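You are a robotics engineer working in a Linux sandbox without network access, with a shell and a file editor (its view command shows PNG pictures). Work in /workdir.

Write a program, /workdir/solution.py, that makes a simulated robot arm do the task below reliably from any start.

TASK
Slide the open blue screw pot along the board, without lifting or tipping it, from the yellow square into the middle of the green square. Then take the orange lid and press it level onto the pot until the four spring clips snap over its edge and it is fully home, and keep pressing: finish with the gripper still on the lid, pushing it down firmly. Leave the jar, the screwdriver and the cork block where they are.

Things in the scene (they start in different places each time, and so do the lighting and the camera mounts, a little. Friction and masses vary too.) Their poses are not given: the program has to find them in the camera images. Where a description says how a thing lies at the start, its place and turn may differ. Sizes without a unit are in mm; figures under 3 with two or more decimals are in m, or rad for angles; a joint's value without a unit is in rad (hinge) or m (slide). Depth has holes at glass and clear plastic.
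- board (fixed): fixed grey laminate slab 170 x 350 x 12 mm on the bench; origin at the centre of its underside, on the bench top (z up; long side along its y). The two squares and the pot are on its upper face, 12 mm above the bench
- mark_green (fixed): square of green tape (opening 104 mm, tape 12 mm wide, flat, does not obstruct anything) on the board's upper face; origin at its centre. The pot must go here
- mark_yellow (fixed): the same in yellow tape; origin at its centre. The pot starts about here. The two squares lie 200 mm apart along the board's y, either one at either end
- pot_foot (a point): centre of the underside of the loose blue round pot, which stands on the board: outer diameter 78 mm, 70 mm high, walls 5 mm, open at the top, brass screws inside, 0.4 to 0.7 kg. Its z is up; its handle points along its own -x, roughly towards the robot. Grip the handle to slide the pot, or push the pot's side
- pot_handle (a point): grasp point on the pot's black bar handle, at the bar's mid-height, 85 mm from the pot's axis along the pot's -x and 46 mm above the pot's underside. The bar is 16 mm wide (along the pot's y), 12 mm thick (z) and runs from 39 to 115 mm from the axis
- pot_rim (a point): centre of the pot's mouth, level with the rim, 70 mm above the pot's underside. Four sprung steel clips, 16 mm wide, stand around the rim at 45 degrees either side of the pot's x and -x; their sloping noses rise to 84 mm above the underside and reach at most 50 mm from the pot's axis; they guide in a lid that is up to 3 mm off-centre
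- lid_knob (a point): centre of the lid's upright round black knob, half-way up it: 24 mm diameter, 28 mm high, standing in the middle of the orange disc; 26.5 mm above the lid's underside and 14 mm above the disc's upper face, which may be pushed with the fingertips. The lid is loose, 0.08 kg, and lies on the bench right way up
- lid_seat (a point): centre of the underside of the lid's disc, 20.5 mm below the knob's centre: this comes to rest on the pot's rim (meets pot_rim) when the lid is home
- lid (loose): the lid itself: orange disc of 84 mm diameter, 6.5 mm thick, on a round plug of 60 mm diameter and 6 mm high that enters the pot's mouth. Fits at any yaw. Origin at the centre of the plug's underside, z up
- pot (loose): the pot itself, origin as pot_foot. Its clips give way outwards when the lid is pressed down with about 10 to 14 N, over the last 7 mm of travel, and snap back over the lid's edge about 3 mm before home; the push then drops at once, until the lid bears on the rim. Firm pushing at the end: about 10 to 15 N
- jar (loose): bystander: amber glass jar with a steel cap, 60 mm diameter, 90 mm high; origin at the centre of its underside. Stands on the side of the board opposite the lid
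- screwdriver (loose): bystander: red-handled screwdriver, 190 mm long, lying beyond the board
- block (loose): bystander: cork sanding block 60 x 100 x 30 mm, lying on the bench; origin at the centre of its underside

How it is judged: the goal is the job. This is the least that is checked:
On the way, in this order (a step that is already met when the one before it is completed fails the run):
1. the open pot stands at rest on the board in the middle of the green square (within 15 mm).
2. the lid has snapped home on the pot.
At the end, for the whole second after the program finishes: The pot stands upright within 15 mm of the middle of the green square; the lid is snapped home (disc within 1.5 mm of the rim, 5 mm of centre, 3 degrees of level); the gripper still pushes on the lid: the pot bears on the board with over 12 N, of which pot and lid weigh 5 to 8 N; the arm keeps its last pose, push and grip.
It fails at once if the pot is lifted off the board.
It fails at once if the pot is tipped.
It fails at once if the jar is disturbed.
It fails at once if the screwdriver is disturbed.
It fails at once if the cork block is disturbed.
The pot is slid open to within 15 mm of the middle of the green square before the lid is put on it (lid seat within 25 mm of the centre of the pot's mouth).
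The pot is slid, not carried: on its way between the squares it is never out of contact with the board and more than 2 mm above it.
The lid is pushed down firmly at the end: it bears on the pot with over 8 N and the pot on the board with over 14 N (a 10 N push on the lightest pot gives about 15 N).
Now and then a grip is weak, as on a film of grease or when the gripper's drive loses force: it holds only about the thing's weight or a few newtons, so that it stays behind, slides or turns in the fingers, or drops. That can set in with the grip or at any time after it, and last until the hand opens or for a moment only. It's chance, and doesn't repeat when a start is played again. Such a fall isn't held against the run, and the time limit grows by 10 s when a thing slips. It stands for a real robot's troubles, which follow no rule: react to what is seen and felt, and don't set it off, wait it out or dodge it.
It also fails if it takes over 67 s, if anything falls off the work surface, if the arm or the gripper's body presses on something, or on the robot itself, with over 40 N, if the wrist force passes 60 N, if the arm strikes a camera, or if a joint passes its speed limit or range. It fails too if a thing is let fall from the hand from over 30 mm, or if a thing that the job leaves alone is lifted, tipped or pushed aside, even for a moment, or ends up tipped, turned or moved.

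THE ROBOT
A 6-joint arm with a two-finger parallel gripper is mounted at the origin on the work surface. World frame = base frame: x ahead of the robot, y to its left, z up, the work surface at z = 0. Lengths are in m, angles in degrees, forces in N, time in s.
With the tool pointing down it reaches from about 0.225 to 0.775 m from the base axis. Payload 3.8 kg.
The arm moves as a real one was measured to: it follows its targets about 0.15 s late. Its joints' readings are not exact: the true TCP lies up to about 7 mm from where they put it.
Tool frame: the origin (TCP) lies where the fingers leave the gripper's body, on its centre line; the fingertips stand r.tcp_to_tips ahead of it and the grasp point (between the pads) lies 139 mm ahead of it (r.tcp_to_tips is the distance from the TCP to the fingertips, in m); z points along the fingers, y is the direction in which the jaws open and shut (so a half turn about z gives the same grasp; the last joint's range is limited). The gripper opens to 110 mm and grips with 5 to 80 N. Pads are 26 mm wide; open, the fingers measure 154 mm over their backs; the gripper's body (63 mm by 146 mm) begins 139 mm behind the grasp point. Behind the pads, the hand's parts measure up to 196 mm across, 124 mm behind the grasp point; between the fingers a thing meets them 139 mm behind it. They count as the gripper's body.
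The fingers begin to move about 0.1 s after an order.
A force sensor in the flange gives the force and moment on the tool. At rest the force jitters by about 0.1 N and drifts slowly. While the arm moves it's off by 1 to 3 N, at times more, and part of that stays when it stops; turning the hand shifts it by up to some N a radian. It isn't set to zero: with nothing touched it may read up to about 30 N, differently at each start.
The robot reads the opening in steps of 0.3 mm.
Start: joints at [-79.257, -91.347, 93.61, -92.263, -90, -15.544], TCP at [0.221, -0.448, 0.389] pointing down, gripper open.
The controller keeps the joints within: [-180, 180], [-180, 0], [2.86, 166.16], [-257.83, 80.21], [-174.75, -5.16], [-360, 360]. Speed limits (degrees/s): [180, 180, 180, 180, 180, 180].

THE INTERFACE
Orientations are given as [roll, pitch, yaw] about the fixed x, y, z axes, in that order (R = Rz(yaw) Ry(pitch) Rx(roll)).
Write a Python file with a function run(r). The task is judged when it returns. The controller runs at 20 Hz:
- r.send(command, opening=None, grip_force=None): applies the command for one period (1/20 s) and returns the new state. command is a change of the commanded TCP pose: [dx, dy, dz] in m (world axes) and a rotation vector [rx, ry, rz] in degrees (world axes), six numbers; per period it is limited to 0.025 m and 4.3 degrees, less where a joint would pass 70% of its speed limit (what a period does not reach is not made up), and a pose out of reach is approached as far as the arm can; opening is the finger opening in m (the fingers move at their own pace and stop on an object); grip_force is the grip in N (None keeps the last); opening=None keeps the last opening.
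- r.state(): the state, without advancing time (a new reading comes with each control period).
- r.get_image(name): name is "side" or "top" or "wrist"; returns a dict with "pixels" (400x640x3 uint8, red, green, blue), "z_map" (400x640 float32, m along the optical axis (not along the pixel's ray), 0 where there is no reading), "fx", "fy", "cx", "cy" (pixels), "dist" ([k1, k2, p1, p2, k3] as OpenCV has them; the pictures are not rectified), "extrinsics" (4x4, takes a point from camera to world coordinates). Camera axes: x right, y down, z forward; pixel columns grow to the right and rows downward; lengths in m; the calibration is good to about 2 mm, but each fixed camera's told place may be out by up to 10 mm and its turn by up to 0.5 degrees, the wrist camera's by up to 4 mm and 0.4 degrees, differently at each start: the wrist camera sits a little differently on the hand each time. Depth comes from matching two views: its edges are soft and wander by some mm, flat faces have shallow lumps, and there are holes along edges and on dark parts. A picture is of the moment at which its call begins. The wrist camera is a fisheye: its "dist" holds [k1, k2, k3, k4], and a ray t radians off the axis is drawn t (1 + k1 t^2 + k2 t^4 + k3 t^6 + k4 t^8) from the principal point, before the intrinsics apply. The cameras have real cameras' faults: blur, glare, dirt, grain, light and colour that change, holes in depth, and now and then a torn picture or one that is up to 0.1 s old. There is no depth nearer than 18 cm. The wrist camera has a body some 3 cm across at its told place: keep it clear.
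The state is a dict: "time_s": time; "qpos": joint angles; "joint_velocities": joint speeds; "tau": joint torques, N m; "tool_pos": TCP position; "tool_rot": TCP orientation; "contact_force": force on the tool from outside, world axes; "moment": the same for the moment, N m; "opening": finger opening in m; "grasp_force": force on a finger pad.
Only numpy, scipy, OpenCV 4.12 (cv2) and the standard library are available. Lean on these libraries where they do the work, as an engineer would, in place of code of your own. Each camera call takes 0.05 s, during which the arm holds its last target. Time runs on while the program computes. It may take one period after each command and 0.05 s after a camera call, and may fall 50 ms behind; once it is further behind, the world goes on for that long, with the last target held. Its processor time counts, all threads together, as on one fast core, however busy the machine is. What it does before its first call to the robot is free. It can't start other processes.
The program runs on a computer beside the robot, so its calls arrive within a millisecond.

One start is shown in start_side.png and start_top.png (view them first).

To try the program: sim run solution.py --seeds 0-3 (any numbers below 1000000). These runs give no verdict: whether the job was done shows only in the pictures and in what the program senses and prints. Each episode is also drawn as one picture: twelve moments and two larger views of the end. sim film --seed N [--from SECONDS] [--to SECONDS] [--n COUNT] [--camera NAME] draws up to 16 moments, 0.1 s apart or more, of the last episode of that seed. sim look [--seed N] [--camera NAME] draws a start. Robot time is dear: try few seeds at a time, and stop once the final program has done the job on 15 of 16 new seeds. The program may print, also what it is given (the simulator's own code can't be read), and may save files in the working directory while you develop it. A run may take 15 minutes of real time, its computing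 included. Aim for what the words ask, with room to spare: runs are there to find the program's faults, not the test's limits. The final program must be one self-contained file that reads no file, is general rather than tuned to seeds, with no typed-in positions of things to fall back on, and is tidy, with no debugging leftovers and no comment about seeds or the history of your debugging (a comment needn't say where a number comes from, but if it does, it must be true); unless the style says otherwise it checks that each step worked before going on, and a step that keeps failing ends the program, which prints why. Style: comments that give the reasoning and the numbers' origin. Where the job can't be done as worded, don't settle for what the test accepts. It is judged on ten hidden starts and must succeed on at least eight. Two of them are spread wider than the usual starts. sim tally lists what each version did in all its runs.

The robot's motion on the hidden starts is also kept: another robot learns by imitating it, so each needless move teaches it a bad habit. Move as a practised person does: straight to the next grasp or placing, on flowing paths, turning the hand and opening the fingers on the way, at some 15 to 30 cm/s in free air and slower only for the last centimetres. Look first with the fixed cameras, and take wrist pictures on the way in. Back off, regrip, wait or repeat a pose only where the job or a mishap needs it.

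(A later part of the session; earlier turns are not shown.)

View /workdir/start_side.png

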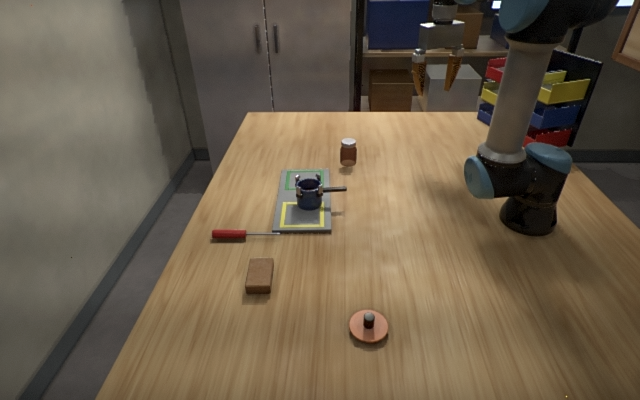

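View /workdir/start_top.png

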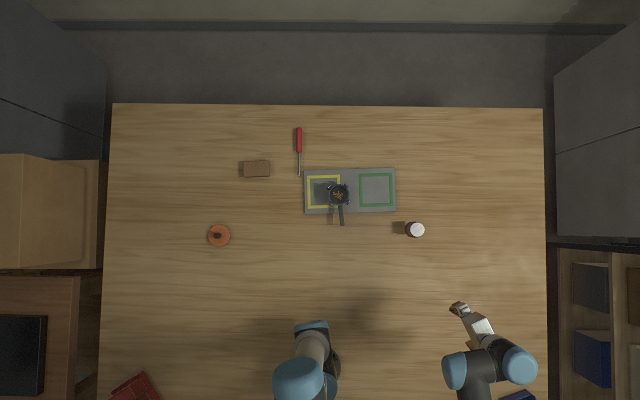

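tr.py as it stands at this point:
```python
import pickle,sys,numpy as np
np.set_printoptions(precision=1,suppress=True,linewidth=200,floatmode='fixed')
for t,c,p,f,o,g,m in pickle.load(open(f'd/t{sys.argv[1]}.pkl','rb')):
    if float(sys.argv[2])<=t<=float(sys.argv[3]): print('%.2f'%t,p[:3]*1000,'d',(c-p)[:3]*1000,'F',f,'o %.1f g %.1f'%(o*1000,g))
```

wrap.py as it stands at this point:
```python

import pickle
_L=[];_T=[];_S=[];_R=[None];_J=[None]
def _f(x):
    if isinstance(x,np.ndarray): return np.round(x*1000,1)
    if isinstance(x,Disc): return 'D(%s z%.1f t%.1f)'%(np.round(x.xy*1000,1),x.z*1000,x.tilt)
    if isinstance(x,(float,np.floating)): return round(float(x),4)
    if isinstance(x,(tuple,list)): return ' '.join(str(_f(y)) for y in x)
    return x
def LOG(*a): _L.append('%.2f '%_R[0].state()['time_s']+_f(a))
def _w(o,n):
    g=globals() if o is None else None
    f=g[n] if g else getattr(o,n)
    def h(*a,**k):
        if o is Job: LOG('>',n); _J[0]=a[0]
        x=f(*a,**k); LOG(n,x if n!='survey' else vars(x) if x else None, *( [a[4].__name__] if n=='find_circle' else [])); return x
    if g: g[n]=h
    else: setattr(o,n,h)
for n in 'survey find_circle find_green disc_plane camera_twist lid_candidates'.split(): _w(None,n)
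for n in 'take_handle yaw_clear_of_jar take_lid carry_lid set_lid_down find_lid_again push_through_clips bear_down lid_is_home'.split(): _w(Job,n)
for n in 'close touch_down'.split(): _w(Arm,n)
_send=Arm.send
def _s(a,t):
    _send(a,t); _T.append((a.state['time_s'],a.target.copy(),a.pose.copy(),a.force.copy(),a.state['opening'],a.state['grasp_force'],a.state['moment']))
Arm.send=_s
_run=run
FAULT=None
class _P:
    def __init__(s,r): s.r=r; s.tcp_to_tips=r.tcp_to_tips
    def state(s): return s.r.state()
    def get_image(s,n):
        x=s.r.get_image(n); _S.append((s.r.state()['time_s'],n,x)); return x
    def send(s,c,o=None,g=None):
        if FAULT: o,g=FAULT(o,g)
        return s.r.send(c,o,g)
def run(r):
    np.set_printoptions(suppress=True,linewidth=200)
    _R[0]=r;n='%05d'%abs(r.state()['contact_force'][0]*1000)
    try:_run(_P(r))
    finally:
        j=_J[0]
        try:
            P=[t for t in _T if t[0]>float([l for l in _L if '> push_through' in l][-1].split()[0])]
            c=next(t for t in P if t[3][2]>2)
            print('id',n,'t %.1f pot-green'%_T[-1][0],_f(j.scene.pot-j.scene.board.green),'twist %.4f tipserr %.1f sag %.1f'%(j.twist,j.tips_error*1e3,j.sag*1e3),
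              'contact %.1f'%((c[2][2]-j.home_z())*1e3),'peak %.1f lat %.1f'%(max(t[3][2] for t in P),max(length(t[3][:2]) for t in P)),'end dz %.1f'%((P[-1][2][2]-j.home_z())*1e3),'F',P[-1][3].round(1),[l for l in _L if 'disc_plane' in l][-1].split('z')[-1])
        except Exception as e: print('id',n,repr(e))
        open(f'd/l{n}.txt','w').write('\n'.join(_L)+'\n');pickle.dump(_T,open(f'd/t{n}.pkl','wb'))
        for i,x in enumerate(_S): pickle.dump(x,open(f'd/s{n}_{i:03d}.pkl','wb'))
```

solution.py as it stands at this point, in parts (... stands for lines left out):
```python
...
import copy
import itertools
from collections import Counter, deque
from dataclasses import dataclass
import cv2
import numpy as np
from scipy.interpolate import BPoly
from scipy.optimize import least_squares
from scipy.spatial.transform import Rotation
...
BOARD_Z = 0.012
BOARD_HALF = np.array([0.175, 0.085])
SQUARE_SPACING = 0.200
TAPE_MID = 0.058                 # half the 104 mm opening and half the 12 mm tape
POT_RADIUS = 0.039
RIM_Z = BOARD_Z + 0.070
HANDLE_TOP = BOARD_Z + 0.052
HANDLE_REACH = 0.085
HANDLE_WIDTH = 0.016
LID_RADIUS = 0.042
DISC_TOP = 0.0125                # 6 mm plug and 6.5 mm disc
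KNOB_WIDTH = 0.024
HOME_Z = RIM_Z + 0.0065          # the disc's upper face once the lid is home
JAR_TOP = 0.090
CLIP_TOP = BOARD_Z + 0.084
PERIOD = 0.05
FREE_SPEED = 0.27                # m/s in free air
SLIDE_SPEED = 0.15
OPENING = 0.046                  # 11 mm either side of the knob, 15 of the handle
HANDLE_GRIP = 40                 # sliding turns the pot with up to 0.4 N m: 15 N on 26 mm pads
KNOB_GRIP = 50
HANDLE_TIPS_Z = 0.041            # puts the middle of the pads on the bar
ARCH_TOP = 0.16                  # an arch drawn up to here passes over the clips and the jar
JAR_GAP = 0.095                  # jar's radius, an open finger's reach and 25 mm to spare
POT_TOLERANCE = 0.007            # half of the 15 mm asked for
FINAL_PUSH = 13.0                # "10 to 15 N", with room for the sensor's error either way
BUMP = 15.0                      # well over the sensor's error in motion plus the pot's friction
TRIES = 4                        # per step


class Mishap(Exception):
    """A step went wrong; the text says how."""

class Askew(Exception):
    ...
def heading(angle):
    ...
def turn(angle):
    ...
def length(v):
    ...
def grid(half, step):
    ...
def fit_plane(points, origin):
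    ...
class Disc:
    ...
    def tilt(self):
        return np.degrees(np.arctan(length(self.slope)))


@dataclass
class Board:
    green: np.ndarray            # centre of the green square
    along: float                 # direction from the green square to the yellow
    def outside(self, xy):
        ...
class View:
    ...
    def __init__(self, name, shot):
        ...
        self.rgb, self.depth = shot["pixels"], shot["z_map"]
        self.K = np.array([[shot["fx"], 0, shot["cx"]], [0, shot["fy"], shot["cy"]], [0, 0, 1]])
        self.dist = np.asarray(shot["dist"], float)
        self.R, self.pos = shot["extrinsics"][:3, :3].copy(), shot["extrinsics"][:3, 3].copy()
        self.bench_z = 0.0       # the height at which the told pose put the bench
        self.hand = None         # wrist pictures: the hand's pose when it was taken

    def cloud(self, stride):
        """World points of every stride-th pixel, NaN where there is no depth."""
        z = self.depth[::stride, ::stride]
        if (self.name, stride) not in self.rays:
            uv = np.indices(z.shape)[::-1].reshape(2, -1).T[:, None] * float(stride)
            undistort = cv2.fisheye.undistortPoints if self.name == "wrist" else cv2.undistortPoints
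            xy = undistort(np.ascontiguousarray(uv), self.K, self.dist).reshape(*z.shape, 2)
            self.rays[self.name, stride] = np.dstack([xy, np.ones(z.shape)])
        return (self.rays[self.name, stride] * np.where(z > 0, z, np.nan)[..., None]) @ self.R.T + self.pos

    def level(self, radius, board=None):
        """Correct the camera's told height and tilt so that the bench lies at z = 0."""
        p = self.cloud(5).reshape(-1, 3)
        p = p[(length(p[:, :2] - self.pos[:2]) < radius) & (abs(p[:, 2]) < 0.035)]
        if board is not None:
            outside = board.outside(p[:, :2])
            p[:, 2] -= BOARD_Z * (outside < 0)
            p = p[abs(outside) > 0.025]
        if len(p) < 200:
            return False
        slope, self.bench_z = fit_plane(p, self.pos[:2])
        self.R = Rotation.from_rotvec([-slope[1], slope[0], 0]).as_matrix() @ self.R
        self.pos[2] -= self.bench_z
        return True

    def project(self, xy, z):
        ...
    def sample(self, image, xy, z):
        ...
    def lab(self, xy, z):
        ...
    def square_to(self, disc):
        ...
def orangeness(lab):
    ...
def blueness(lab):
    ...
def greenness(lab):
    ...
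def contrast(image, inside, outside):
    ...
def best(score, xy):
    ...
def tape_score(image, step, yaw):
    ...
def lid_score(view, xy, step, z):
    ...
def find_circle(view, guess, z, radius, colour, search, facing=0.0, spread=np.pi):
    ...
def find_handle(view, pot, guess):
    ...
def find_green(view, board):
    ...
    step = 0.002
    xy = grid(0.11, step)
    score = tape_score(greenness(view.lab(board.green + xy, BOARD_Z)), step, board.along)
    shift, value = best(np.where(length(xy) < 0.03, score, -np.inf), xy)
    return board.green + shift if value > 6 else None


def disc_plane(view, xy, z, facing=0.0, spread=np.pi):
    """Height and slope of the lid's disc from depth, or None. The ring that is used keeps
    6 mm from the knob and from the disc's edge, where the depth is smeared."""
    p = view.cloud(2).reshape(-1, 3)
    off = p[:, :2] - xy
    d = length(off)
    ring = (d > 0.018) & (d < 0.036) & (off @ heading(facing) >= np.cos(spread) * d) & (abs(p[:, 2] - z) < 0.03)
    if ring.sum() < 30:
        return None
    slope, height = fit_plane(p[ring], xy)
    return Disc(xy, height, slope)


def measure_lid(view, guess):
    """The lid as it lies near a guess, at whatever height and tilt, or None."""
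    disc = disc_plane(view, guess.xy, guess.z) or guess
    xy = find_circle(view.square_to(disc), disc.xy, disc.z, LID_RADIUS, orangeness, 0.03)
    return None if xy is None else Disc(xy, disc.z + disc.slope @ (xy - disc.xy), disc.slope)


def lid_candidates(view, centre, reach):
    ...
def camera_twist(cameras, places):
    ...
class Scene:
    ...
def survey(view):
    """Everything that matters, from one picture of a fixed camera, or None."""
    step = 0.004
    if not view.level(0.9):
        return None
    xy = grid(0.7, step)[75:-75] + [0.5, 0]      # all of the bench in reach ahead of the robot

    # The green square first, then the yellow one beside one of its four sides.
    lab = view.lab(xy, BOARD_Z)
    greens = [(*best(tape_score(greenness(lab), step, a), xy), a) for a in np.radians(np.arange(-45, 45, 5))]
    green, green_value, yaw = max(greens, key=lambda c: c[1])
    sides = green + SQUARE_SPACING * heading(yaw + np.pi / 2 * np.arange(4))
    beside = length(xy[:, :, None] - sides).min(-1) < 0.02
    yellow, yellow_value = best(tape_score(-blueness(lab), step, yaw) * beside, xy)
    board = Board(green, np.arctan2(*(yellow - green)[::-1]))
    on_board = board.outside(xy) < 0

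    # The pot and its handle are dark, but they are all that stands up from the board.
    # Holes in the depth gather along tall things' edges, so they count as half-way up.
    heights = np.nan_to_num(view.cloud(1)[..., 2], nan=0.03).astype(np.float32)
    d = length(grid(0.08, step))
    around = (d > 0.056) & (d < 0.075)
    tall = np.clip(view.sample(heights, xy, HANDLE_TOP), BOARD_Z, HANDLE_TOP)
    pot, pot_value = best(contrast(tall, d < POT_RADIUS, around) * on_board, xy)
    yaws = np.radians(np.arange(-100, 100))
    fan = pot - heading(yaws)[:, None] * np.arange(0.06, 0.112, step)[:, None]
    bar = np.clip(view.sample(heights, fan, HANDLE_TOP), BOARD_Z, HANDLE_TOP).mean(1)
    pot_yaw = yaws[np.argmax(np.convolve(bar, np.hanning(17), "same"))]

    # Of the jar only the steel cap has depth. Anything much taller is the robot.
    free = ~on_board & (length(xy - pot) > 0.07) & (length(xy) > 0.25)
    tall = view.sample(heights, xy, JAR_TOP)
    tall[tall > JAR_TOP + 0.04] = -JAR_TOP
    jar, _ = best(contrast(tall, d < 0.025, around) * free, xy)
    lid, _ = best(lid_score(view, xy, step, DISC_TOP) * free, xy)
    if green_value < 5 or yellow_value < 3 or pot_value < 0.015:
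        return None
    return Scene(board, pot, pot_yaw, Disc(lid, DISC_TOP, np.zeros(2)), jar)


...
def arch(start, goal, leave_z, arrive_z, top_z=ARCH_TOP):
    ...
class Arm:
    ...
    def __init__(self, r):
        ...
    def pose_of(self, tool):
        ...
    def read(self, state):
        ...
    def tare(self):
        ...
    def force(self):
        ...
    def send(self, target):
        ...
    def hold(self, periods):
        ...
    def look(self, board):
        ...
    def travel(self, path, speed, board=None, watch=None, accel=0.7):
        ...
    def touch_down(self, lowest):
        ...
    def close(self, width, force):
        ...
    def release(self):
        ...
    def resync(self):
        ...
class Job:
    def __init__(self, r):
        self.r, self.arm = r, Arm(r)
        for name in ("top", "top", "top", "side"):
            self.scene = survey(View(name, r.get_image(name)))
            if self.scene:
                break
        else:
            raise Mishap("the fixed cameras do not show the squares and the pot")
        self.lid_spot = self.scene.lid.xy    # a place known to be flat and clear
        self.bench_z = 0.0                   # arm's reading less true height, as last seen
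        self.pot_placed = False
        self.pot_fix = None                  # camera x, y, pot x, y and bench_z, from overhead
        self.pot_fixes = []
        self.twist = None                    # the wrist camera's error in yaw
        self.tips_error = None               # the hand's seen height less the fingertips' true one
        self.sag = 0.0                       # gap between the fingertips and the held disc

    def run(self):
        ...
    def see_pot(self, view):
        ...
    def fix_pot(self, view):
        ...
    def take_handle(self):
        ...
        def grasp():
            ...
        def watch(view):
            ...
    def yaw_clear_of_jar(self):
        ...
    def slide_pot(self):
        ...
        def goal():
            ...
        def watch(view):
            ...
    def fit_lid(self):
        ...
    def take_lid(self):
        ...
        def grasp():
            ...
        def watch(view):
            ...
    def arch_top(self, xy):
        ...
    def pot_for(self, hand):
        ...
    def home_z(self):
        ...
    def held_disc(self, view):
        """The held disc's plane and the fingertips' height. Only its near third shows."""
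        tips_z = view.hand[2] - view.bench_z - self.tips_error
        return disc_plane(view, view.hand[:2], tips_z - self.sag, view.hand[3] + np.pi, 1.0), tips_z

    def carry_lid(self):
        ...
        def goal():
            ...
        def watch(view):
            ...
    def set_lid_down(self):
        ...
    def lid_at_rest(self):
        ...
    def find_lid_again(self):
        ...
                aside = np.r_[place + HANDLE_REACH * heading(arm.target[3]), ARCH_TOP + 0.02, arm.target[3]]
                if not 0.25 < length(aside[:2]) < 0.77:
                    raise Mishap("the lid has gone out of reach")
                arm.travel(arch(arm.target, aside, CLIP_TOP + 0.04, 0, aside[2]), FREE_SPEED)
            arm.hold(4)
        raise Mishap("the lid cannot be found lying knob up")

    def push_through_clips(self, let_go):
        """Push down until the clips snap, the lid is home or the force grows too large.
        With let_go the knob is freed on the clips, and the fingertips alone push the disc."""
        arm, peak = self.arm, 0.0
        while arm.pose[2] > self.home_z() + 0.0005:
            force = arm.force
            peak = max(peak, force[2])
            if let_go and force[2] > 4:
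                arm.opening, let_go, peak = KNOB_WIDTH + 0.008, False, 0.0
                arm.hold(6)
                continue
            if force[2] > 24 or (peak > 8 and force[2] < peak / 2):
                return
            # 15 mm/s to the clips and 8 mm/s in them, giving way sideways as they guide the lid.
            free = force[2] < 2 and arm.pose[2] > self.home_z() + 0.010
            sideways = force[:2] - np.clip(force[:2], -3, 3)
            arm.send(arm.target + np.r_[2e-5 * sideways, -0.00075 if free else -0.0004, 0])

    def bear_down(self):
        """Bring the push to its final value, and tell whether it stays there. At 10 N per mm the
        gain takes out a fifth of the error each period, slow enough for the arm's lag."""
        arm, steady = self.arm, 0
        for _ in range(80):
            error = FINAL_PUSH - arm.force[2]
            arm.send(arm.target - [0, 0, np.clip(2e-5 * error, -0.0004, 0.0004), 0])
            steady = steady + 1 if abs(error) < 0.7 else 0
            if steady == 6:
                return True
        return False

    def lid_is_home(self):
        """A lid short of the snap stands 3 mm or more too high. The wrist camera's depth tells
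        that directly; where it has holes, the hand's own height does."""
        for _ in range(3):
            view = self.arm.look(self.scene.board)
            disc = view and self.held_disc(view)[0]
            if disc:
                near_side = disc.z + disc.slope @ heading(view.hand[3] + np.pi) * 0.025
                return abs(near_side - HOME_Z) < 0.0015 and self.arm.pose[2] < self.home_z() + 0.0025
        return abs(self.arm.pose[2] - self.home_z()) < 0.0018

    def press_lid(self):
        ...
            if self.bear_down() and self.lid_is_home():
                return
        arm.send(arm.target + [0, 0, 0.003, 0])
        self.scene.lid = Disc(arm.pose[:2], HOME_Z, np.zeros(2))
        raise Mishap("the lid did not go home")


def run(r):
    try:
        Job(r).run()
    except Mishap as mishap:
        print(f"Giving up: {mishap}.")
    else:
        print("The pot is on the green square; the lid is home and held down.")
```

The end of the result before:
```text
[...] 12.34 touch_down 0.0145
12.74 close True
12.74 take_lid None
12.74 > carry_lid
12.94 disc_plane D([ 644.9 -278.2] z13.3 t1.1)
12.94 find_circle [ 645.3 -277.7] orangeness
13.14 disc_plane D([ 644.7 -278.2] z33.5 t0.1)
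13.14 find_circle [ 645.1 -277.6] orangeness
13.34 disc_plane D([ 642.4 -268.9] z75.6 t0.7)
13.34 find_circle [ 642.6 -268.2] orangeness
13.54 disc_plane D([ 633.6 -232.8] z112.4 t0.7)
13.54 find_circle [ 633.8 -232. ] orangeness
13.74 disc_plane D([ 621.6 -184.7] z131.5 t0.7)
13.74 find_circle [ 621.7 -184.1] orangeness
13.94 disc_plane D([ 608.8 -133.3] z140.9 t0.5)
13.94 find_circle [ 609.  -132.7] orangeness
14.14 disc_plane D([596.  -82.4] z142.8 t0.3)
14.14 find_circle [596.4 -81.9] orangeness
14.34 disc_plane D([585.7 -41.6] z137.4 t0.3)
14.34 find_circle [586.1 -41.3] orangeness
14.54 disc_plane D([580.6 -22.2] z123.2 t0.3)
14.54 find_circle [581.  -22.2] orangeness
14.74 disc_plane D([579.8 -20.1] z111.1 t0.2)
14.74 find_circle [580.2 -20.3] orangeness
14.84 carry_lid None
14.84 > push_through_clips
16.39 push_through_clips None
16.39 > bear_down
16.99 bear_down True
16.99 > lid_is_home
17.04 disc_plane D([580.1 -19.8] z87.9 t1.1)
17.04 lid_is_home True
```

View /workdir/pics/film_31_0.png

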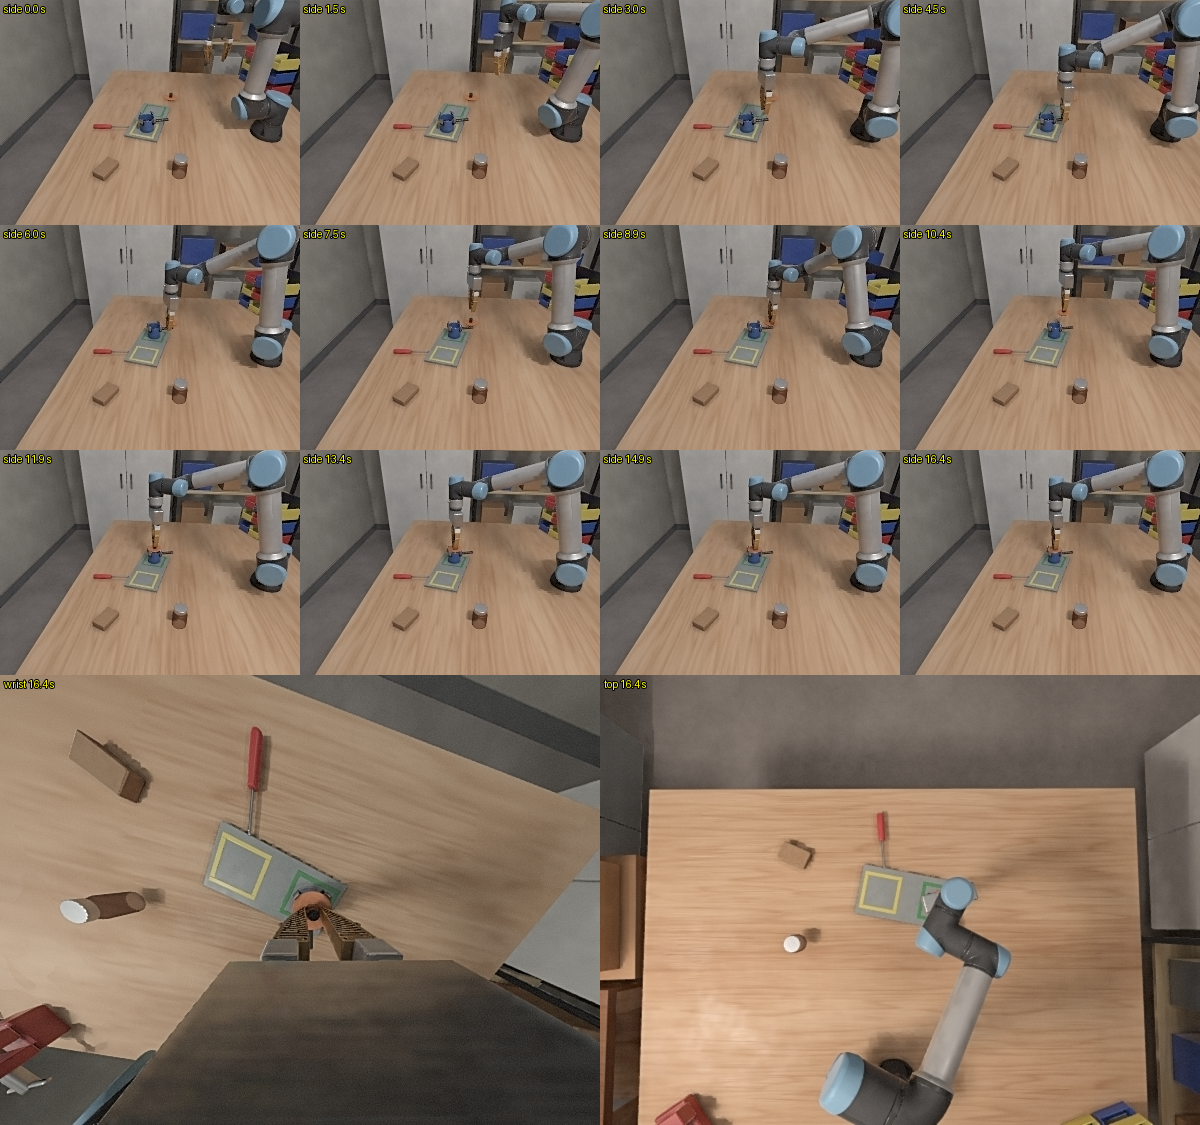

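```bash
cd /workdir; cat > t9.py <<'E'
import pickle,glob,sys,re
from solution import *
np.set_printoptions(precision=1,suppress=True,linewidth=170)
T=[]
for n in sys.argv[1:]:
    L=open(f'd/l{n}.txt').read()
    fs=sorted(glob.glob(f'd/s{n}_*'));sh=[pickle.load(open(f,'rb')) for f in fs]
    sc=survey(View('top',[s for s in sh if s[1]=='top'][0][2]))
    tr=pickle.load(open(f'd/t{n}.pkl','rb'));hand=tr[-1][2]
    v=View('wrist',[s for s in sh if abs(s[0]-tr[-1][0])<.3][-1][2]);v.level(.3,sc.board)
    c=hand[:2];xy=c+grid(.06,.0003)@turn(hand[3]).T
    h=v.cloud(1)[...,2].astype(np.float32)-HOME_Z
    hs=np.nan_to_num(v.sample(h,xy,HOME_Z),nan=-1)
    T.append(np.vstack([cv2.remap(v.rgb,v.project(xy,HOME_Z),None,cv2.INTER_CUBIC)[...,::-1],cv2.applyColorMap(np.uint8(np.clip(hs/.012+.5,0,1)*255),cv2.COLORMAP_TURBO)]))
cv2.imwrite('d/a.png',np.hstack(T))
E
python3 t9.py 03781 00916 00286 03330; python3 tr.py 03781 9.2 11.3 | awk 'NR%2';python3 tr.py 03781 13.4 14.2;  python3 tr.py 00916 13 15
```

View /workdir/d/a.png

```text
9.21 [ 497.3 -342.4   14.9] d [-0.2  0.2 -0.1] F [-0.4 -0.8  1.6] o 38.4 g 0.7
9.31 [ 497.3 -342.2   14.8] d [-0.1  0.0 -0.1] F [-0.2  0.3  2.1] o 28.9 g 1.4
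9.41 [ 497.3 -342.2   14.9] d [-0.1  0.0 -0.2] F [-0.4  0.7  2.2] o 20.7 g 50.2
9.51 [ 497.1 -342.1   15.2] d [ 0.0 -0.1  5.1] F [ 0.1 -0.0 -1.5] o 20.7 g 50.1
9.66 [ 497.2 -342.2   23.7] d [-0.2 -0.1 17.9] F [ 0.6 -1.2 -1.3] o 20.7 g 50.1
9.76 [ 496.8 -342.0   36.4] d [ 1.2  2.2 34.7] F [ 0.3 -0.5 -3.1] o 20.7 g 50.1
9.91 [ 498.7 -339.0   67.8] d [ 6.9 13.6 32.7] F [-1.3 -0.7 -2.9] o 20.7 g 50.1
10.06 [ 508.5 -321.6  101.8] d [12.1 24.8 22.7] F [0.6 0.2 0.8] o 21.6 g 10.3
10.16 [ 517.3 -304.4  117.6] d [17.9 35.3 19.2] F [-1.5 -0.7 -1.5] o 22.0 g 7.0
10.31 [ 534.1 -272.5  134.3] d [16.7 32.8  9.3] F [-1.1 -2.3 -0.7] o 17.1 g 50.0
10.46 [ 553.2 -236.5  143.2] d [16.4 31.6  4.7] F [ 0.5  0.7 -1.3] o 17.1 g 50.0
10.56 [ 564.8 -214.7  146.3] d [18.0 34.1  1.2] F [ 0.2 -0.7 -0.3] o 17.1 g 50.0
10.71 [ 581.1 -184.7  147.1] d [11.9 22.2 -3.2] F [-0.2 -1.2  0.5] o 17.1 g 50.0
10.86 [ 592.7 -163.1  141.6] d [ 4.3  7.8 -9.6] F [ 0.0  0.9 -0.8] o 17.1 g 50.0
10.96 [ 595.8 -157.5  135.1] d [  1.3   2.1 -10.5] F [ 1.0  0.5 -0.9] o 17.1 g 50.0
11.11 [ 596.8 -155.6  125.7] d [ 0.3  0.2 -5.8] F [-0.3 -0.6 -1.0] o 17.1 g 50.0
11.26 [ 597.0 -155.3  119.9] d [ 0.2  0.1 -3.2] F [-0.7 -0.5 -0.8] o 17.1 g 50.0
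13.41 [ 597.5 -155.2   95.8] d [-0.3  0.1 -1.7] F [-0.8  0.8  7.6] o 32.1 g 3.2
13.46 [ 597.6 -155.2   95.5] d [-0.4  0.1 -1.7] F [-0.9  1.2  8.3] o 32.1 g 3.5
13.51 [ 597.6 -155.2   95.2] d [-0.4  0.1 -1.8] F [-0.7  1.3  9.0] o 32.1 g 3.8
13.56 [ 597.7 -155.2   94.9] d [-0.5  0.2 -1.9] F [-0.5  1.1  9.5] o 32.1 g 4.1
13.61 [ 597.7 -155.2   94.5] d [-0.5  0.1 -1.9] F [-0.1  1.2 10.2] o 32.1 g 4.4
13.66 [ 597.7 -155.2   94.1] d [-0.5  0.2 -2.0] F [ 0.0  0.8 10.5] o 32.1 g 4.7
13.71 [ 597.8 -155.2   93.7] d [-0.5  0.1 -1.9] F [0.6 0.8 8.7] o 32.1 g 3.9
13.76 [ 597.7 -155.1   93.1] d [-0.5  0.1 -1.8] F [1.3 1.0 7.4] o 32.1 g 3.4
13.81 [ 597.7 -155.2   92.8] d [-0.5  0.1 -1.9] F [0.6 1.2 9.6] o 32.1 g 4.2
13.86 [ 597.8 -155.1   92.5] d [-0.6  0.1 -2.0] F [ 0.2  1.4 10.7] o 32.1 g 4.6
13.91 [ 597.8 -155.2   92.2] d [-0.6  0.1 -2.0] F [-0.1  1.7 11.8] o 32.1 g 5.1
13.96 [ 597.8 -155.2   91.9] d [-0.6  0.1 -2.1] F [-1.0  1.8 12.7] o 32.1 g 5.5
14.01 [ 597.9 -155.2   91.5] d [-0.6  0.2 -2.2] F [-0.5  2.0 13.3] o 32.1 g 5.9
14.06 [ 597.9 -155.2   91.2] d [-0.7  0.2 -1.9] F [-0.5  2.4 13.8] o 32.1 g 6.2
14.11 [ 598.0 -155.2   91.0] d [-0.8  0.2 -1.6] F [-0.5  2.1 14.4] o 32.1 g 6.5
14.16 [ 598.0 -155.2   90.8] d [-0.8  0.2 -1.4] F [-0.5  2.1 14.5] o 32.1 g 6.6
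13.00 [ 600.1 -172.8   99.8] d [ 0.1 -0.0 -1.7] F [ 0.2 -0.8  0.1] o 20.7 g 50.1
13.05 [ 600.1 -172.7   99.1] d [ 0.1 -0.1 -1.3] F [-0.2 -0.1  0.2] o 20.7 g 50.1
13.10 [ 600.1 -172.8   98.5] d [ 0.1 -0.0 -1.2] F [-0.1  0.1 -0.1] o 20.7 g 50.1
13.15 [ 600.1 -172.7   98.0] d [ 0.1 -0.1 -1.1] F [-0.4 -0.2  0.2] o 20.7 g 50.1
13.20 [ 600.1 -172.8   97.6] d [ 0.1 -0.0 -1.1] F [-1.4 -0.4  1.2] o 20.7 g 50.1
13.25 [ 600.0 -172.9   97.2] d [ 0.1  0.1 -1.1] F [-1.5  0.1  2.7] o 20.7 g 50.1
13.30 [ 600.1 -172.8   97.0] d [ 0.1  0.0 -1.2] F [-2.1  0.6  4.8] o 20.7 g 50.2
13.35 [ 600.2 -172.9   96.7] d [-0.0  0.1 -1.4] F [-1.7  0.2  5.9] o 20.7 g 50.2
13.40 [ 600.3 -173.0   96.4] d [-0.1  0.2 -1.5] F [-1.8 -0.1  7.0] o 20.7 g 50.2
13.45 [ 600.3 -173.0   96.1] d [-0.2  0.2 -1.6] F [-1.7  0.1  8.1] o 20.7 g 50.2
13.50 [ 600.4 -173.0   95.9] d [-0.3  0.2 -1.7] F [-1.7  0.6  9.3] o 20.7 g 50.3
13.55 [ 600.5 -173.0   95.6] d [-0.3  0.2 -1.9] F [-1.4  0.7  9.8] o 20.7 g 50.3
13.60 [ 600.5 -173.1   95.3] d [-0.4  0.3 -1.9] F [-1.6  0.4 10.5] o 20.7 g 50.3
13.65 [ 600.6 -173.1   95.0] d [-0.4  0.3 -2.0] F [-1.5  0.6 11.2] o 20.7 g 50.3
13.70 [ 600.6 -173.1   94.6] d [-0.5  0.3 -2.1] F [-1.9  0.7 11.8] o 20.7 g 50.3
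13.75 [ 600.7 -173.1   94.3] d [-0.5  0.3 -2.2] F [-1.9  0.9 13.0] o 20.7 g 50.3
13.80 [ 600.7 -173.2   94.0] d [-0.6  0.4 -2.3] F [-1.8  0.7 13.5] o 20.7 g 50.4
13.85 [ 600.5 -173.0   93.3] d [-0.4  0.2 -2.0] F [-0.5  0.1  0.8] o 20.7 g 50.2
13.90 [ 600.3 -172.9   92.4] d [-0.1  0.2 -1.4] F [-0.8  0.1  2.0] o 20.7 g 50.2
13.95 [ 600.2 -172.9   92.0] d [-0.1  0.1 -1.1] F [-1.0 -0.1  2.2] o 20.7 g 50.2
14.00 [ 600.1 -172.8   91.4] d [ 0.1  0.0 -0.8] F [ 1.9  0.6 -3.3] o 20.7 g 50.2
14.05 [ 600.1 -172.7   91.0] d [ 0.1 -0.1 -0.7] F [-1.6  1.5  4.1] o 20.7 g 50.3
14.10 [ 600.2 -172.7   91.0] d [-0.0 -0.1 -0.9] F [-2.5  1.8  6.3] o 20.7 g 50.3
14.15 [ 600.2 -172.8   91.0] d [-0.1 -0.0 -0.9] F [-2.5  1.8  8.3] o 20.7 g 50.4
14.20 [ 600.3 -172.8   90.9] d [-0.1  0.0 -1.0] F [-2.8  2.1 10.0] o 20.7 g 50.4
14.25 [ 600.4 -172.9   90.9] d [-0.2  0.1 -1.0] F [-3.1  2.1 11.4] o 20.7 g 50.4
14.30 [ 600.4 -172.9   90.9] d [-0.2  0.1 -1.0] F [-3.4  2.1 11.9] o 20.7 g 50.5
14.35 [ 600.4 -172.9   90.9] d [-0.3  0.1 -1.1] F [-3.5  2.1 12.5] o 20.7 g 50.5
14.40 [ 600.5 -172.9   90.9] d [-0.3  0.1 -1.1] F [-3.7  2.2 12.8] o 20.7 g 50.5
14.45 [ 600.5 -172.9   90.8] d [-0.3  0.1 -1.1] F [-4.1  2.2 13.0] o 20.7 g 50.5
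14.50 [ 600.5 -172.9   90.9] d [-0.4  0.1 -1.1] F [-3.9  2.4 12.8] o 20.7 g 50.5
14.55 [ 600.5 -172.9   90.9] d [-0.3  0.1 -1.1] F [-3.9  2.2 13.0] o 20.7 g 50.5
14.60 [ 600.5 -173.0   90.8] d [-0.3  0.2 -1.1] F [-3.9  2.3 13.1] o 20.7 g 50.5
14.65 [ 600.5 -172.9   90.9] d [-0.3  0.1 -1.1] F [-3.9  2.1 13.2] o 20.7 g 50.5
```

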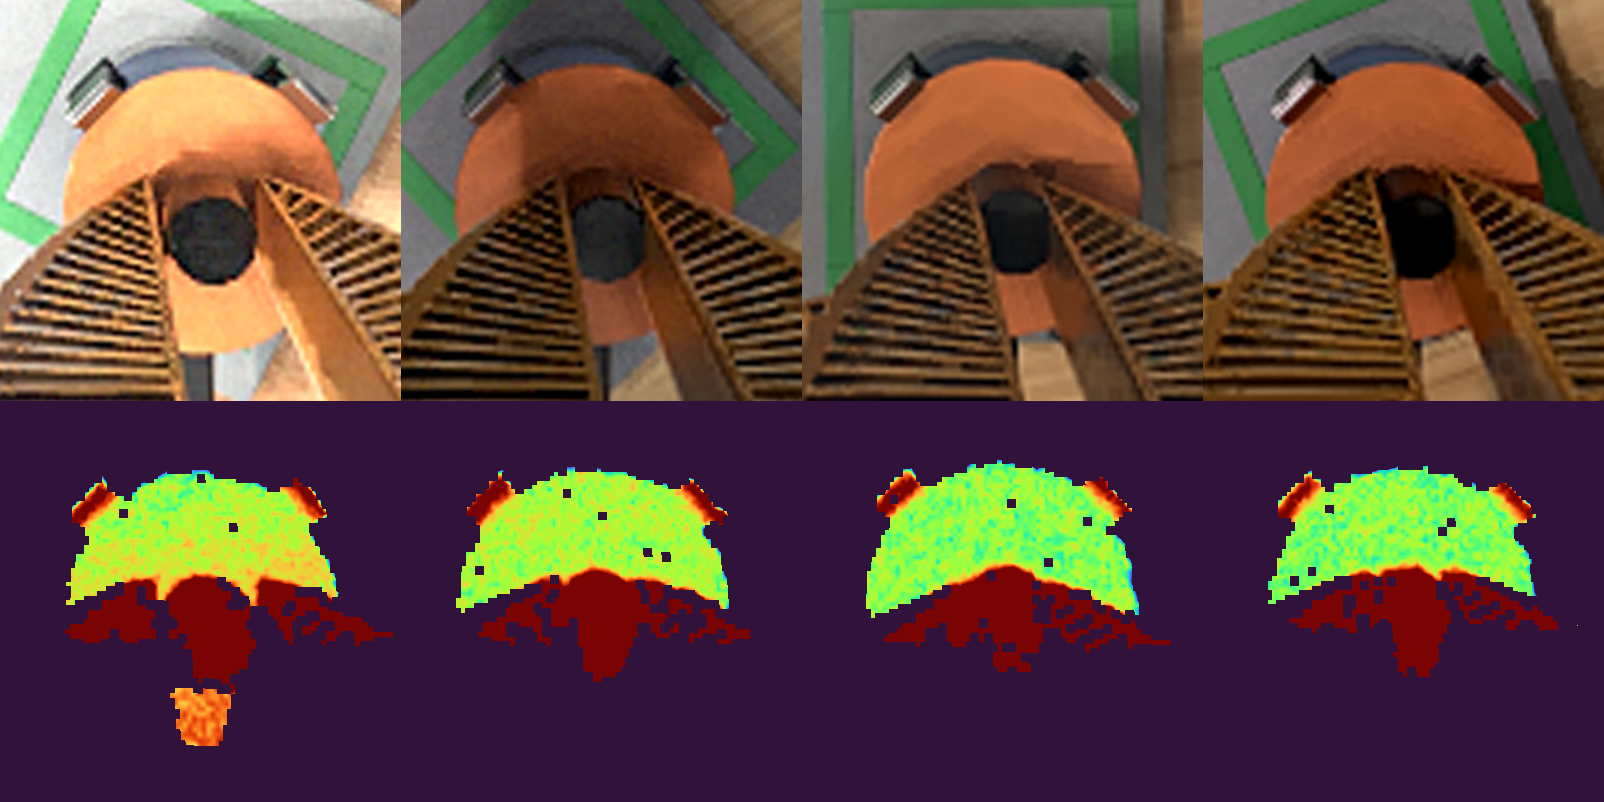

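```bash
cd /workdir; python3 - <<'E'
s=open('solution.py').read()
def rep(a,b):
    global s
    assert s.count(a)==1,(s.count(a),a)
    s=s.replace(a,b)
def between(a,b,new):
    global s
    i=s.index(a);j=s.index(b,i);s=s[:i]+new+s[j:]
rep("    rays = {}\n\n","")
between("    def cloud(self","    def level(",'''    def cloud(self, window=np.s_[:, :]):
        """World points of a window of pixels, NaN where there is no depth."""
        z = self.depth[window]
        rows, columns = (np.arange(n, dtype=float)[part] for n, part in zip(self.depth.shape, window))
        uv = np.dstack(np.meshgrid(columns, rows)).reshape(-1, 1, 2)
        undistort = cv2.fisheye.undistortPoints if self.name == "wrist" else cv2.undistortPoints
        rays = np.dstack([undistort(uv, self.K, self.dist).reshape(*z.shape, 2), np.ones(z.shape)])
        return (rays * np.where(z > 0, z, np.nan)[..., None]) @ self.R.T + self.pos

''')
rep("self.cloud(5)","self.cloud(np.s_[::6, ::6])")
rep("view.cloud(1)","view.cloud()")
between("def disc_plane(","def measure_lid",'''def disc_plane(view, xy, z, hand_yaw=None):
    """Height and slope of the lid's disc from depth, or None. Depth is smeared at edges, so
    this keeps 6 mm from the knob, the disc's edge and, given the hand's yaw, the fingers."""
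    u, v = np.clip(view.project(xy, z), 45, np.array(view.depth.shape[::-1]) - 45).astype(int)
    p = view.cloud(np.s_[v - 45:v + 45, u - 45:u + 45]).reshape(-1, 3)
    off = p[:, :2] - xy
    ring = (length(off) > 0.018) & (length(off) < 0.036) & (abs(p[:, 2] - z) < 0.025)
    if hand_yaw is not None:
        ring &= abs(off @ heading(hand_yaw)) > 0.019
    if ring.sum() < 120:
        return None
    slope, height = fit_plane(p[ring], xy)
    return Disc(xy, height, slope)


''')
rep('''        """The held disc's plane and the fingertips' height. Only its near third shows."""''','''        """The plane of the disc under the fingers, and the fingertips' height."""''')
rep("view.hand[3] + np.pi, 1.0), tips_z","view.hand[3]), tips_z")
rep('''for name in ("top", "top", "top", "side"):
            self.scene = survey(View(name, r.get_image(name)))''','''for _ in range(TRIES):
            self.scene = survey(View("top", r.get_image("top")))''')
rep("the fixed cameras do not show the squares","the top camera does not show the squares")
rep("from one picture of a fixed camera","from one picture of the top camera")
open('solution.py','w').write(s)
E
cat > t10.py <<'E'
import pickle,glob,sys,re,time
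from solution import *
np.set_printoptions(precision=1,suppress=True,linewidth=170)
for n in sys.argv[1:]:
    sh=[pickle.load(open(f,'rb')) for f in sorted(glob.glob(f'd/s{n}_*'))]
    sc=survey(View('top',[s for s in sh if s[1]=='top'][0][2]))
    tr=pickle.load(open(f'd/t{n}.pkl','rb'));yaw=tr[-1][2][3];print(n)
    for t,k,s in [s for s in sh if s[0]<tr[-1][0]+.2][-7:]:
        t0=time.process_time()
        v=View('wrist',s);v.level(.3,sc.board);c=s['extrinsics'][:2,3]+turn(yaw)@[.0748,.025]
        d=disc_plane(v,c,v.pos[2]-.2207,yaw)
        print(round(t,2),round(d.z*1e3,1),round((v.pos[2]-d.z)*1e3,1),np.degrees(d.slope@turn(yaw)),round(time.process_time()-t0,3))
E
python3 t10.py 03781 00916 00286 03330
```

```text
03781
10.21 108.8 225.7 [ 2.3 -0.1] 0.008
10.41 124.4 230.3 [ 2.6 -0.2] 0.007
10.61 133.1 230.0 [ 3.  -0.8] 0.006
10.81 132.8 230.1 [ 2.8 -0.4] 0.006
11.01 122.4 229.5 [ 4.2 -0.2] 0.006
11.21 110.7 229.5 [ 4.2 -0.3] 0.005
15.01 90.1 217.9 [3.  0.6] 0.005
00916
11.35 143.2 220.6 [ 0.1 -0.1] 0.006
11.55 143.7 220.3 [ 0.6 -0.2] 0.006
11.75 141.1 220.6 [0.2 0.1] 0.005
11.95 135.8 220.5 [ 0.5 -0.4] 0.005
12.15 124.8 220.4 [ 0.7 -0.3] 0.005
12.35 111.8 220.8 [-0.2 -0.3] 0.005
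14.7 88.8 220.5 [ 0.3 -0.1] 0.005
00286
13.74 131.8 220.8 [-0.1  0.1] 0.004
13.94 141.0 220.8 [-0.1  0.2] 0.003
14.14 142.7 221.0 [-0.4  0.5] 0.003
14.34 137.7 220.5 [0.7 0.2] 0.003
14.54 123.4 220.6 [0.6 0.1] 0.003
14.74 110.8 220.9 [-0.4 -0.1] 0.003
17.04 88.1 220.6 [-0.1  0. ] 0.003
03330
12.5 141.7 218.0 [ 0.9 -0.1] 0.004
12.7 142.2 218.7 [-0.7 -0.6] 0.003
12.9 141.2 218.2 [0.7 0. ] 0.003
13.1 136.1 219.0 [-1.2 -0.1] 0.003
13.3 128.0 218.7 [-0.3 -0. ] 0.003
13.5 114.5 218.4 [ 0.3 -0.5] 0.003
16.0 88.1 218.5 [-0.4 -0.1] 0.003
```

```bash
cd /workdir; cat > ed.py <<'E'
s=open('solution.py').read()
def rep(a,b):
    global s
    assert s.count(a)==1,(s.count(a),a)
    s=s.replace(a,b)
def between(a,b,new):
    global s
    i=s.index(a);j=s.index(b,i);s=s[:i]+new+s[j:]
def save(): open('solution.py','w').write(s)
E
python3 - <<'E'
from ed import *
between("    def push_through_clips","    def bear_down",'''    def push_down(self, limit, until_snap=False):
        """Push down until the force reaches a limit or, if asked, until all four clips snap.
        Then the force all but vanishes; two clips alone would only halve it."""
        arm, peak = self.arm, 0.0
        while arm.force[2] < limit:
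            force = arm.force
            peak = max(peak, force[2])
            if until_snap and peak > 8 and force[2] < peak / 3:
                return
            if arm.pose[2] < self.home_z() - 0.006:
                raise Mishap("nothing bears the push where the lid should be")
            # 15 mm/s to the clips, 8 mm/s in them, 4 mm/s on anything harder; and give
            # way to a sideways force beyond the sensor's error, as the clips guide the lid.
            free = force[2] < 2 and arm.pose[2] > self.home_z() + 0.010
            speed = 0.015 if free else 0.008 if force[2] < 16 else 0.004
            sideways = force[:2] - np.clip(force[:2], -3, 3)
            arm.send(arm.target + np.r_[2e-5 * sideways, -speed * PERIOD, 0])

    def free_knob(self):
        """Open a little, so that the lid can settle and the fingertips alone push its disc."""
        self.arm.opening = KNOB_WIDTH + 0.010
        self.arm.hold(5)

''')
between("    def lid_is_home","def run(r)",'''    def pressed_disc(self):
        """The disc under the fingers, or None without depth. One picture's tilt is good
        to about a degree, so a doubtful reading is averaged with two more."""
        planes, disc = [], None
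        for _ in range(3):
            view = self.arm.look(self.scene.board)
            seen = view and self.held_disc(view)[0]
            if seen:
                planes.append(np.r_[seen.z, seen.slope])
                mean = np.mean(planes, axis=0)
                disc = Disc(seen.xy, mean[0], mean[1:])
                if disc.is_home:
                    break
        return disc

    def press_lid(self):
        arm = self.arm
        arm.tare()
        if self.sag > 0.0015:                # it has slid in the grip and may hang tilted
            self.push_down(4)
            self.free_knob()
        self.push_down(HARD_PUSH, until_snap=True)
        self.sag = 0.0
        self.scene.lid = Disc(self.pot_for(arm.pose), HOME_Z, np.zeros(2))
        for last_try in (False, True):
            firm = self.bear_down()
            disc = self.pressed_disc()
            if firm and (disc.is_home if disc else abs(arm.pose[2] - self.home_z()) < 0.0012):
                return
            arm.travel(np.array([arm.target, arm.pose + [0, 0, 0.003, 0]]), SLIDE_SPEED, guard=False)
            if last_try:
                raise Mishap("the lid did not go home")
            # Some clips have not caught. Slide the fingertips past the knob to the high side.
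            self.free_knob()
            forward = heading(arm.target[3])
            lean = disc.slope @ forward if disc else 0.0
            over = np.r_[np.clip(0.4 * lean, -0.012, 0.012) * forward, 0.0005, 0]
            arm.travel(np.array([arm.target, arm.target + over]), SLIDE_SPEED)
            self.push_down(HARD_PUSH)


''')
rep("            arm.travel(np.array([arm.target, arm.pose + [0, 0, 0.003, 0]]), SLIDE_SPEED, guard=False)\n",
"            arm.send(np.r_[arm.target[:2], arm.pose[2] + 0.003, arm.target[3]])\n")
rep('''        return np.degrees(np.arctan(length(self.slope)))
''','''        return np.degrees(np.arctan(length(self.slope)))

    @property
    def is_home(self):
        """Where a clip has not snapped, the edge stands 3 mm or more too high."""
        return abs(self.z - HOME_Z) < 0.0012 and self.z + LID_RADIUS * length(self.slope) < HOME_Z + 0.0018
''')
rep("BUMP = 15.0 ","HARD_PUSH = 22.0                 # the clips need up to 14 N, and more if they catch two at a time\nBUMP = 15.0 ")
save()
E
sed -i 's/push_through_clips bear_down lid_is_home/press_lid push_down free_knob bear_down pressed_disc/; s/> push_through/> press_lid/' wrap.py
rm d/s0* d/i0*; cat solution.py wrap.py > dbg.py; sim run dbg.py --seeds 4-11 | grep -v -e printed: -e drawn
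```

```text
seed 4: ran (14.79 s, 0.29 s of it while the program computed)
  peaks (forces smoothed over 0.04 s; joint_speed as a share of its limit): {'wrist_N': 12.52, 'joint_speed': 0.23}
    The pot is on the green square; the lid is home and held down.
    id 08505 t 13.4 pot-green [1.5 0.2] twist 0.0080 tipserr 3.0 sag 0.0 contact 7.1 peak 13.3 lat 3.6 end dz -0.0 F [-3.4  0.9 13.3] 88.4 t0.3)
seed 5: ran (14.79 s, 0.39 s of it while the program computed)
  peaks (forces smoothed over 0.04 s; joint_speed as a share of its limit): {'wrist_N': 13.0, 'joint_speed': 0.23}
    The pot is on the green square; the lid is home and held down.
    id 01411 t 13.3 pot-green [-0.2 -0.3] twist 0.0189 tipserr 1.2 sag 0.0 contact 7.1 peak 13.4 lat 3.9 end dz 0.0 F [-3.4  0.5 13.4] 88.4 t0.5)
seed 6: ran (16.66 s, 0.41 s of it while the program computed)
  peaks (forces smoothed over 0.04 s; joint_speed as a share of its limit): {'wrist_N': 12.85, 'joint_speed': 0.2}
    The pot is on the green square; the lid is home and held down.
    id 03428 t 15.2 pot-green [ 0.5 -0.6] twist 0.0102 tipserr -3.6 sag 0.0 contact 6.6 peak 14.1 lat 3.5 end dz -0.3 F [-3.4 -0.7 13.1] 88.4 t0.4)
seed 7: ran (15.7 s, 0.35 s of it while the program computed)
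  peaks (forces smoothed over 0.04 s; joint_speed as a share of its limit): {'wrist_N': 23.23, 'joint_speed': 0.25}
    The pot is on the green square; the lid is home and held down.
    id 01973 t 14.3 pot-green [0.2 0.7] twist 0.0085 tipserr -0.2 sag 0.0 contact 6.7 peak 23.9 lat 5.0 end dz -2.5 F [ 0.2  1.7 13.2] 88.5 t0.3)
seed 8: ran (17.25 s, 0.35 s of it while the program computed)
  peaks (forces smoothed over 0.04 s; joint_speed as a share of its limit): {'wrist_N': 12.56, 'joint_speed': 0.22}
    The pot is on the green square; the lid is home and held down.
    id 00234 t 15.8 pot-green [-0.6 -1. ] twist 0.0171 tipserr -1.3 sag 0.0 contact 6.5 peak 13.2 lat 3.6 end dz 0.0 F [-3.  -1.3 13.2] 88.4 t0.3)
seed 9: ran (15.77 s, 0.38 s of it while the program computed)
  peaks (forces smoothed over 0.04 s; joint_speed as a share of its limit): {'wrist_N': 13.52, 'joint_speed': 0.21}
    The pot is on the green square; the lid is home and held down.
    id 03552 t 14.3 pot-green [ 0.7 -1.6] twist 0.0119 tipserr -1.2 sag 0.0 contact 6.6 peak 14.0 lat 3.4 end dz -0.3 F [-2.7  0.2 12.9] 88.4 t0.1)
seed 10: ran (16.21 s, 0.21 s of it while the program computed)
  peaks (forces smoothed over 0.04 s; joint_speed as a share of its limit): {'wrist_N': 13.08, 'joint_speed': 0.24}
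    The pot is on the green square; the lid is home and held down.
    id 02501 t 14.9 pot-green [-1.9 -0.5] twist 0.0119 tipserr 2.0 sag 0.0 contact 6.7 peak 13.6 lat 3.7 end dz -0.1 F [-3.5  1.  13.1] 88.6 t0.3)
seed 11: ran (17.6 s, 0.3 s of it while the program computed)
  peaks (forces smoothed over 0.04 s; joint_speed as a share of its limit): {'wrist_N': 12.87, 'joint_speed': 0.24}
    The pot is on the green square; the lid is home and held down.
    id 05458 t 16.2 pot-green [ 1.8 -0.3] twist 0.0120 tipserr 1.6 sag 0.0 contact 6.7 peak 14.1 lat 3.8 end dz -0.2 F [-3.  -2.1 13.2] 88.4 t0.2)
8 run
```

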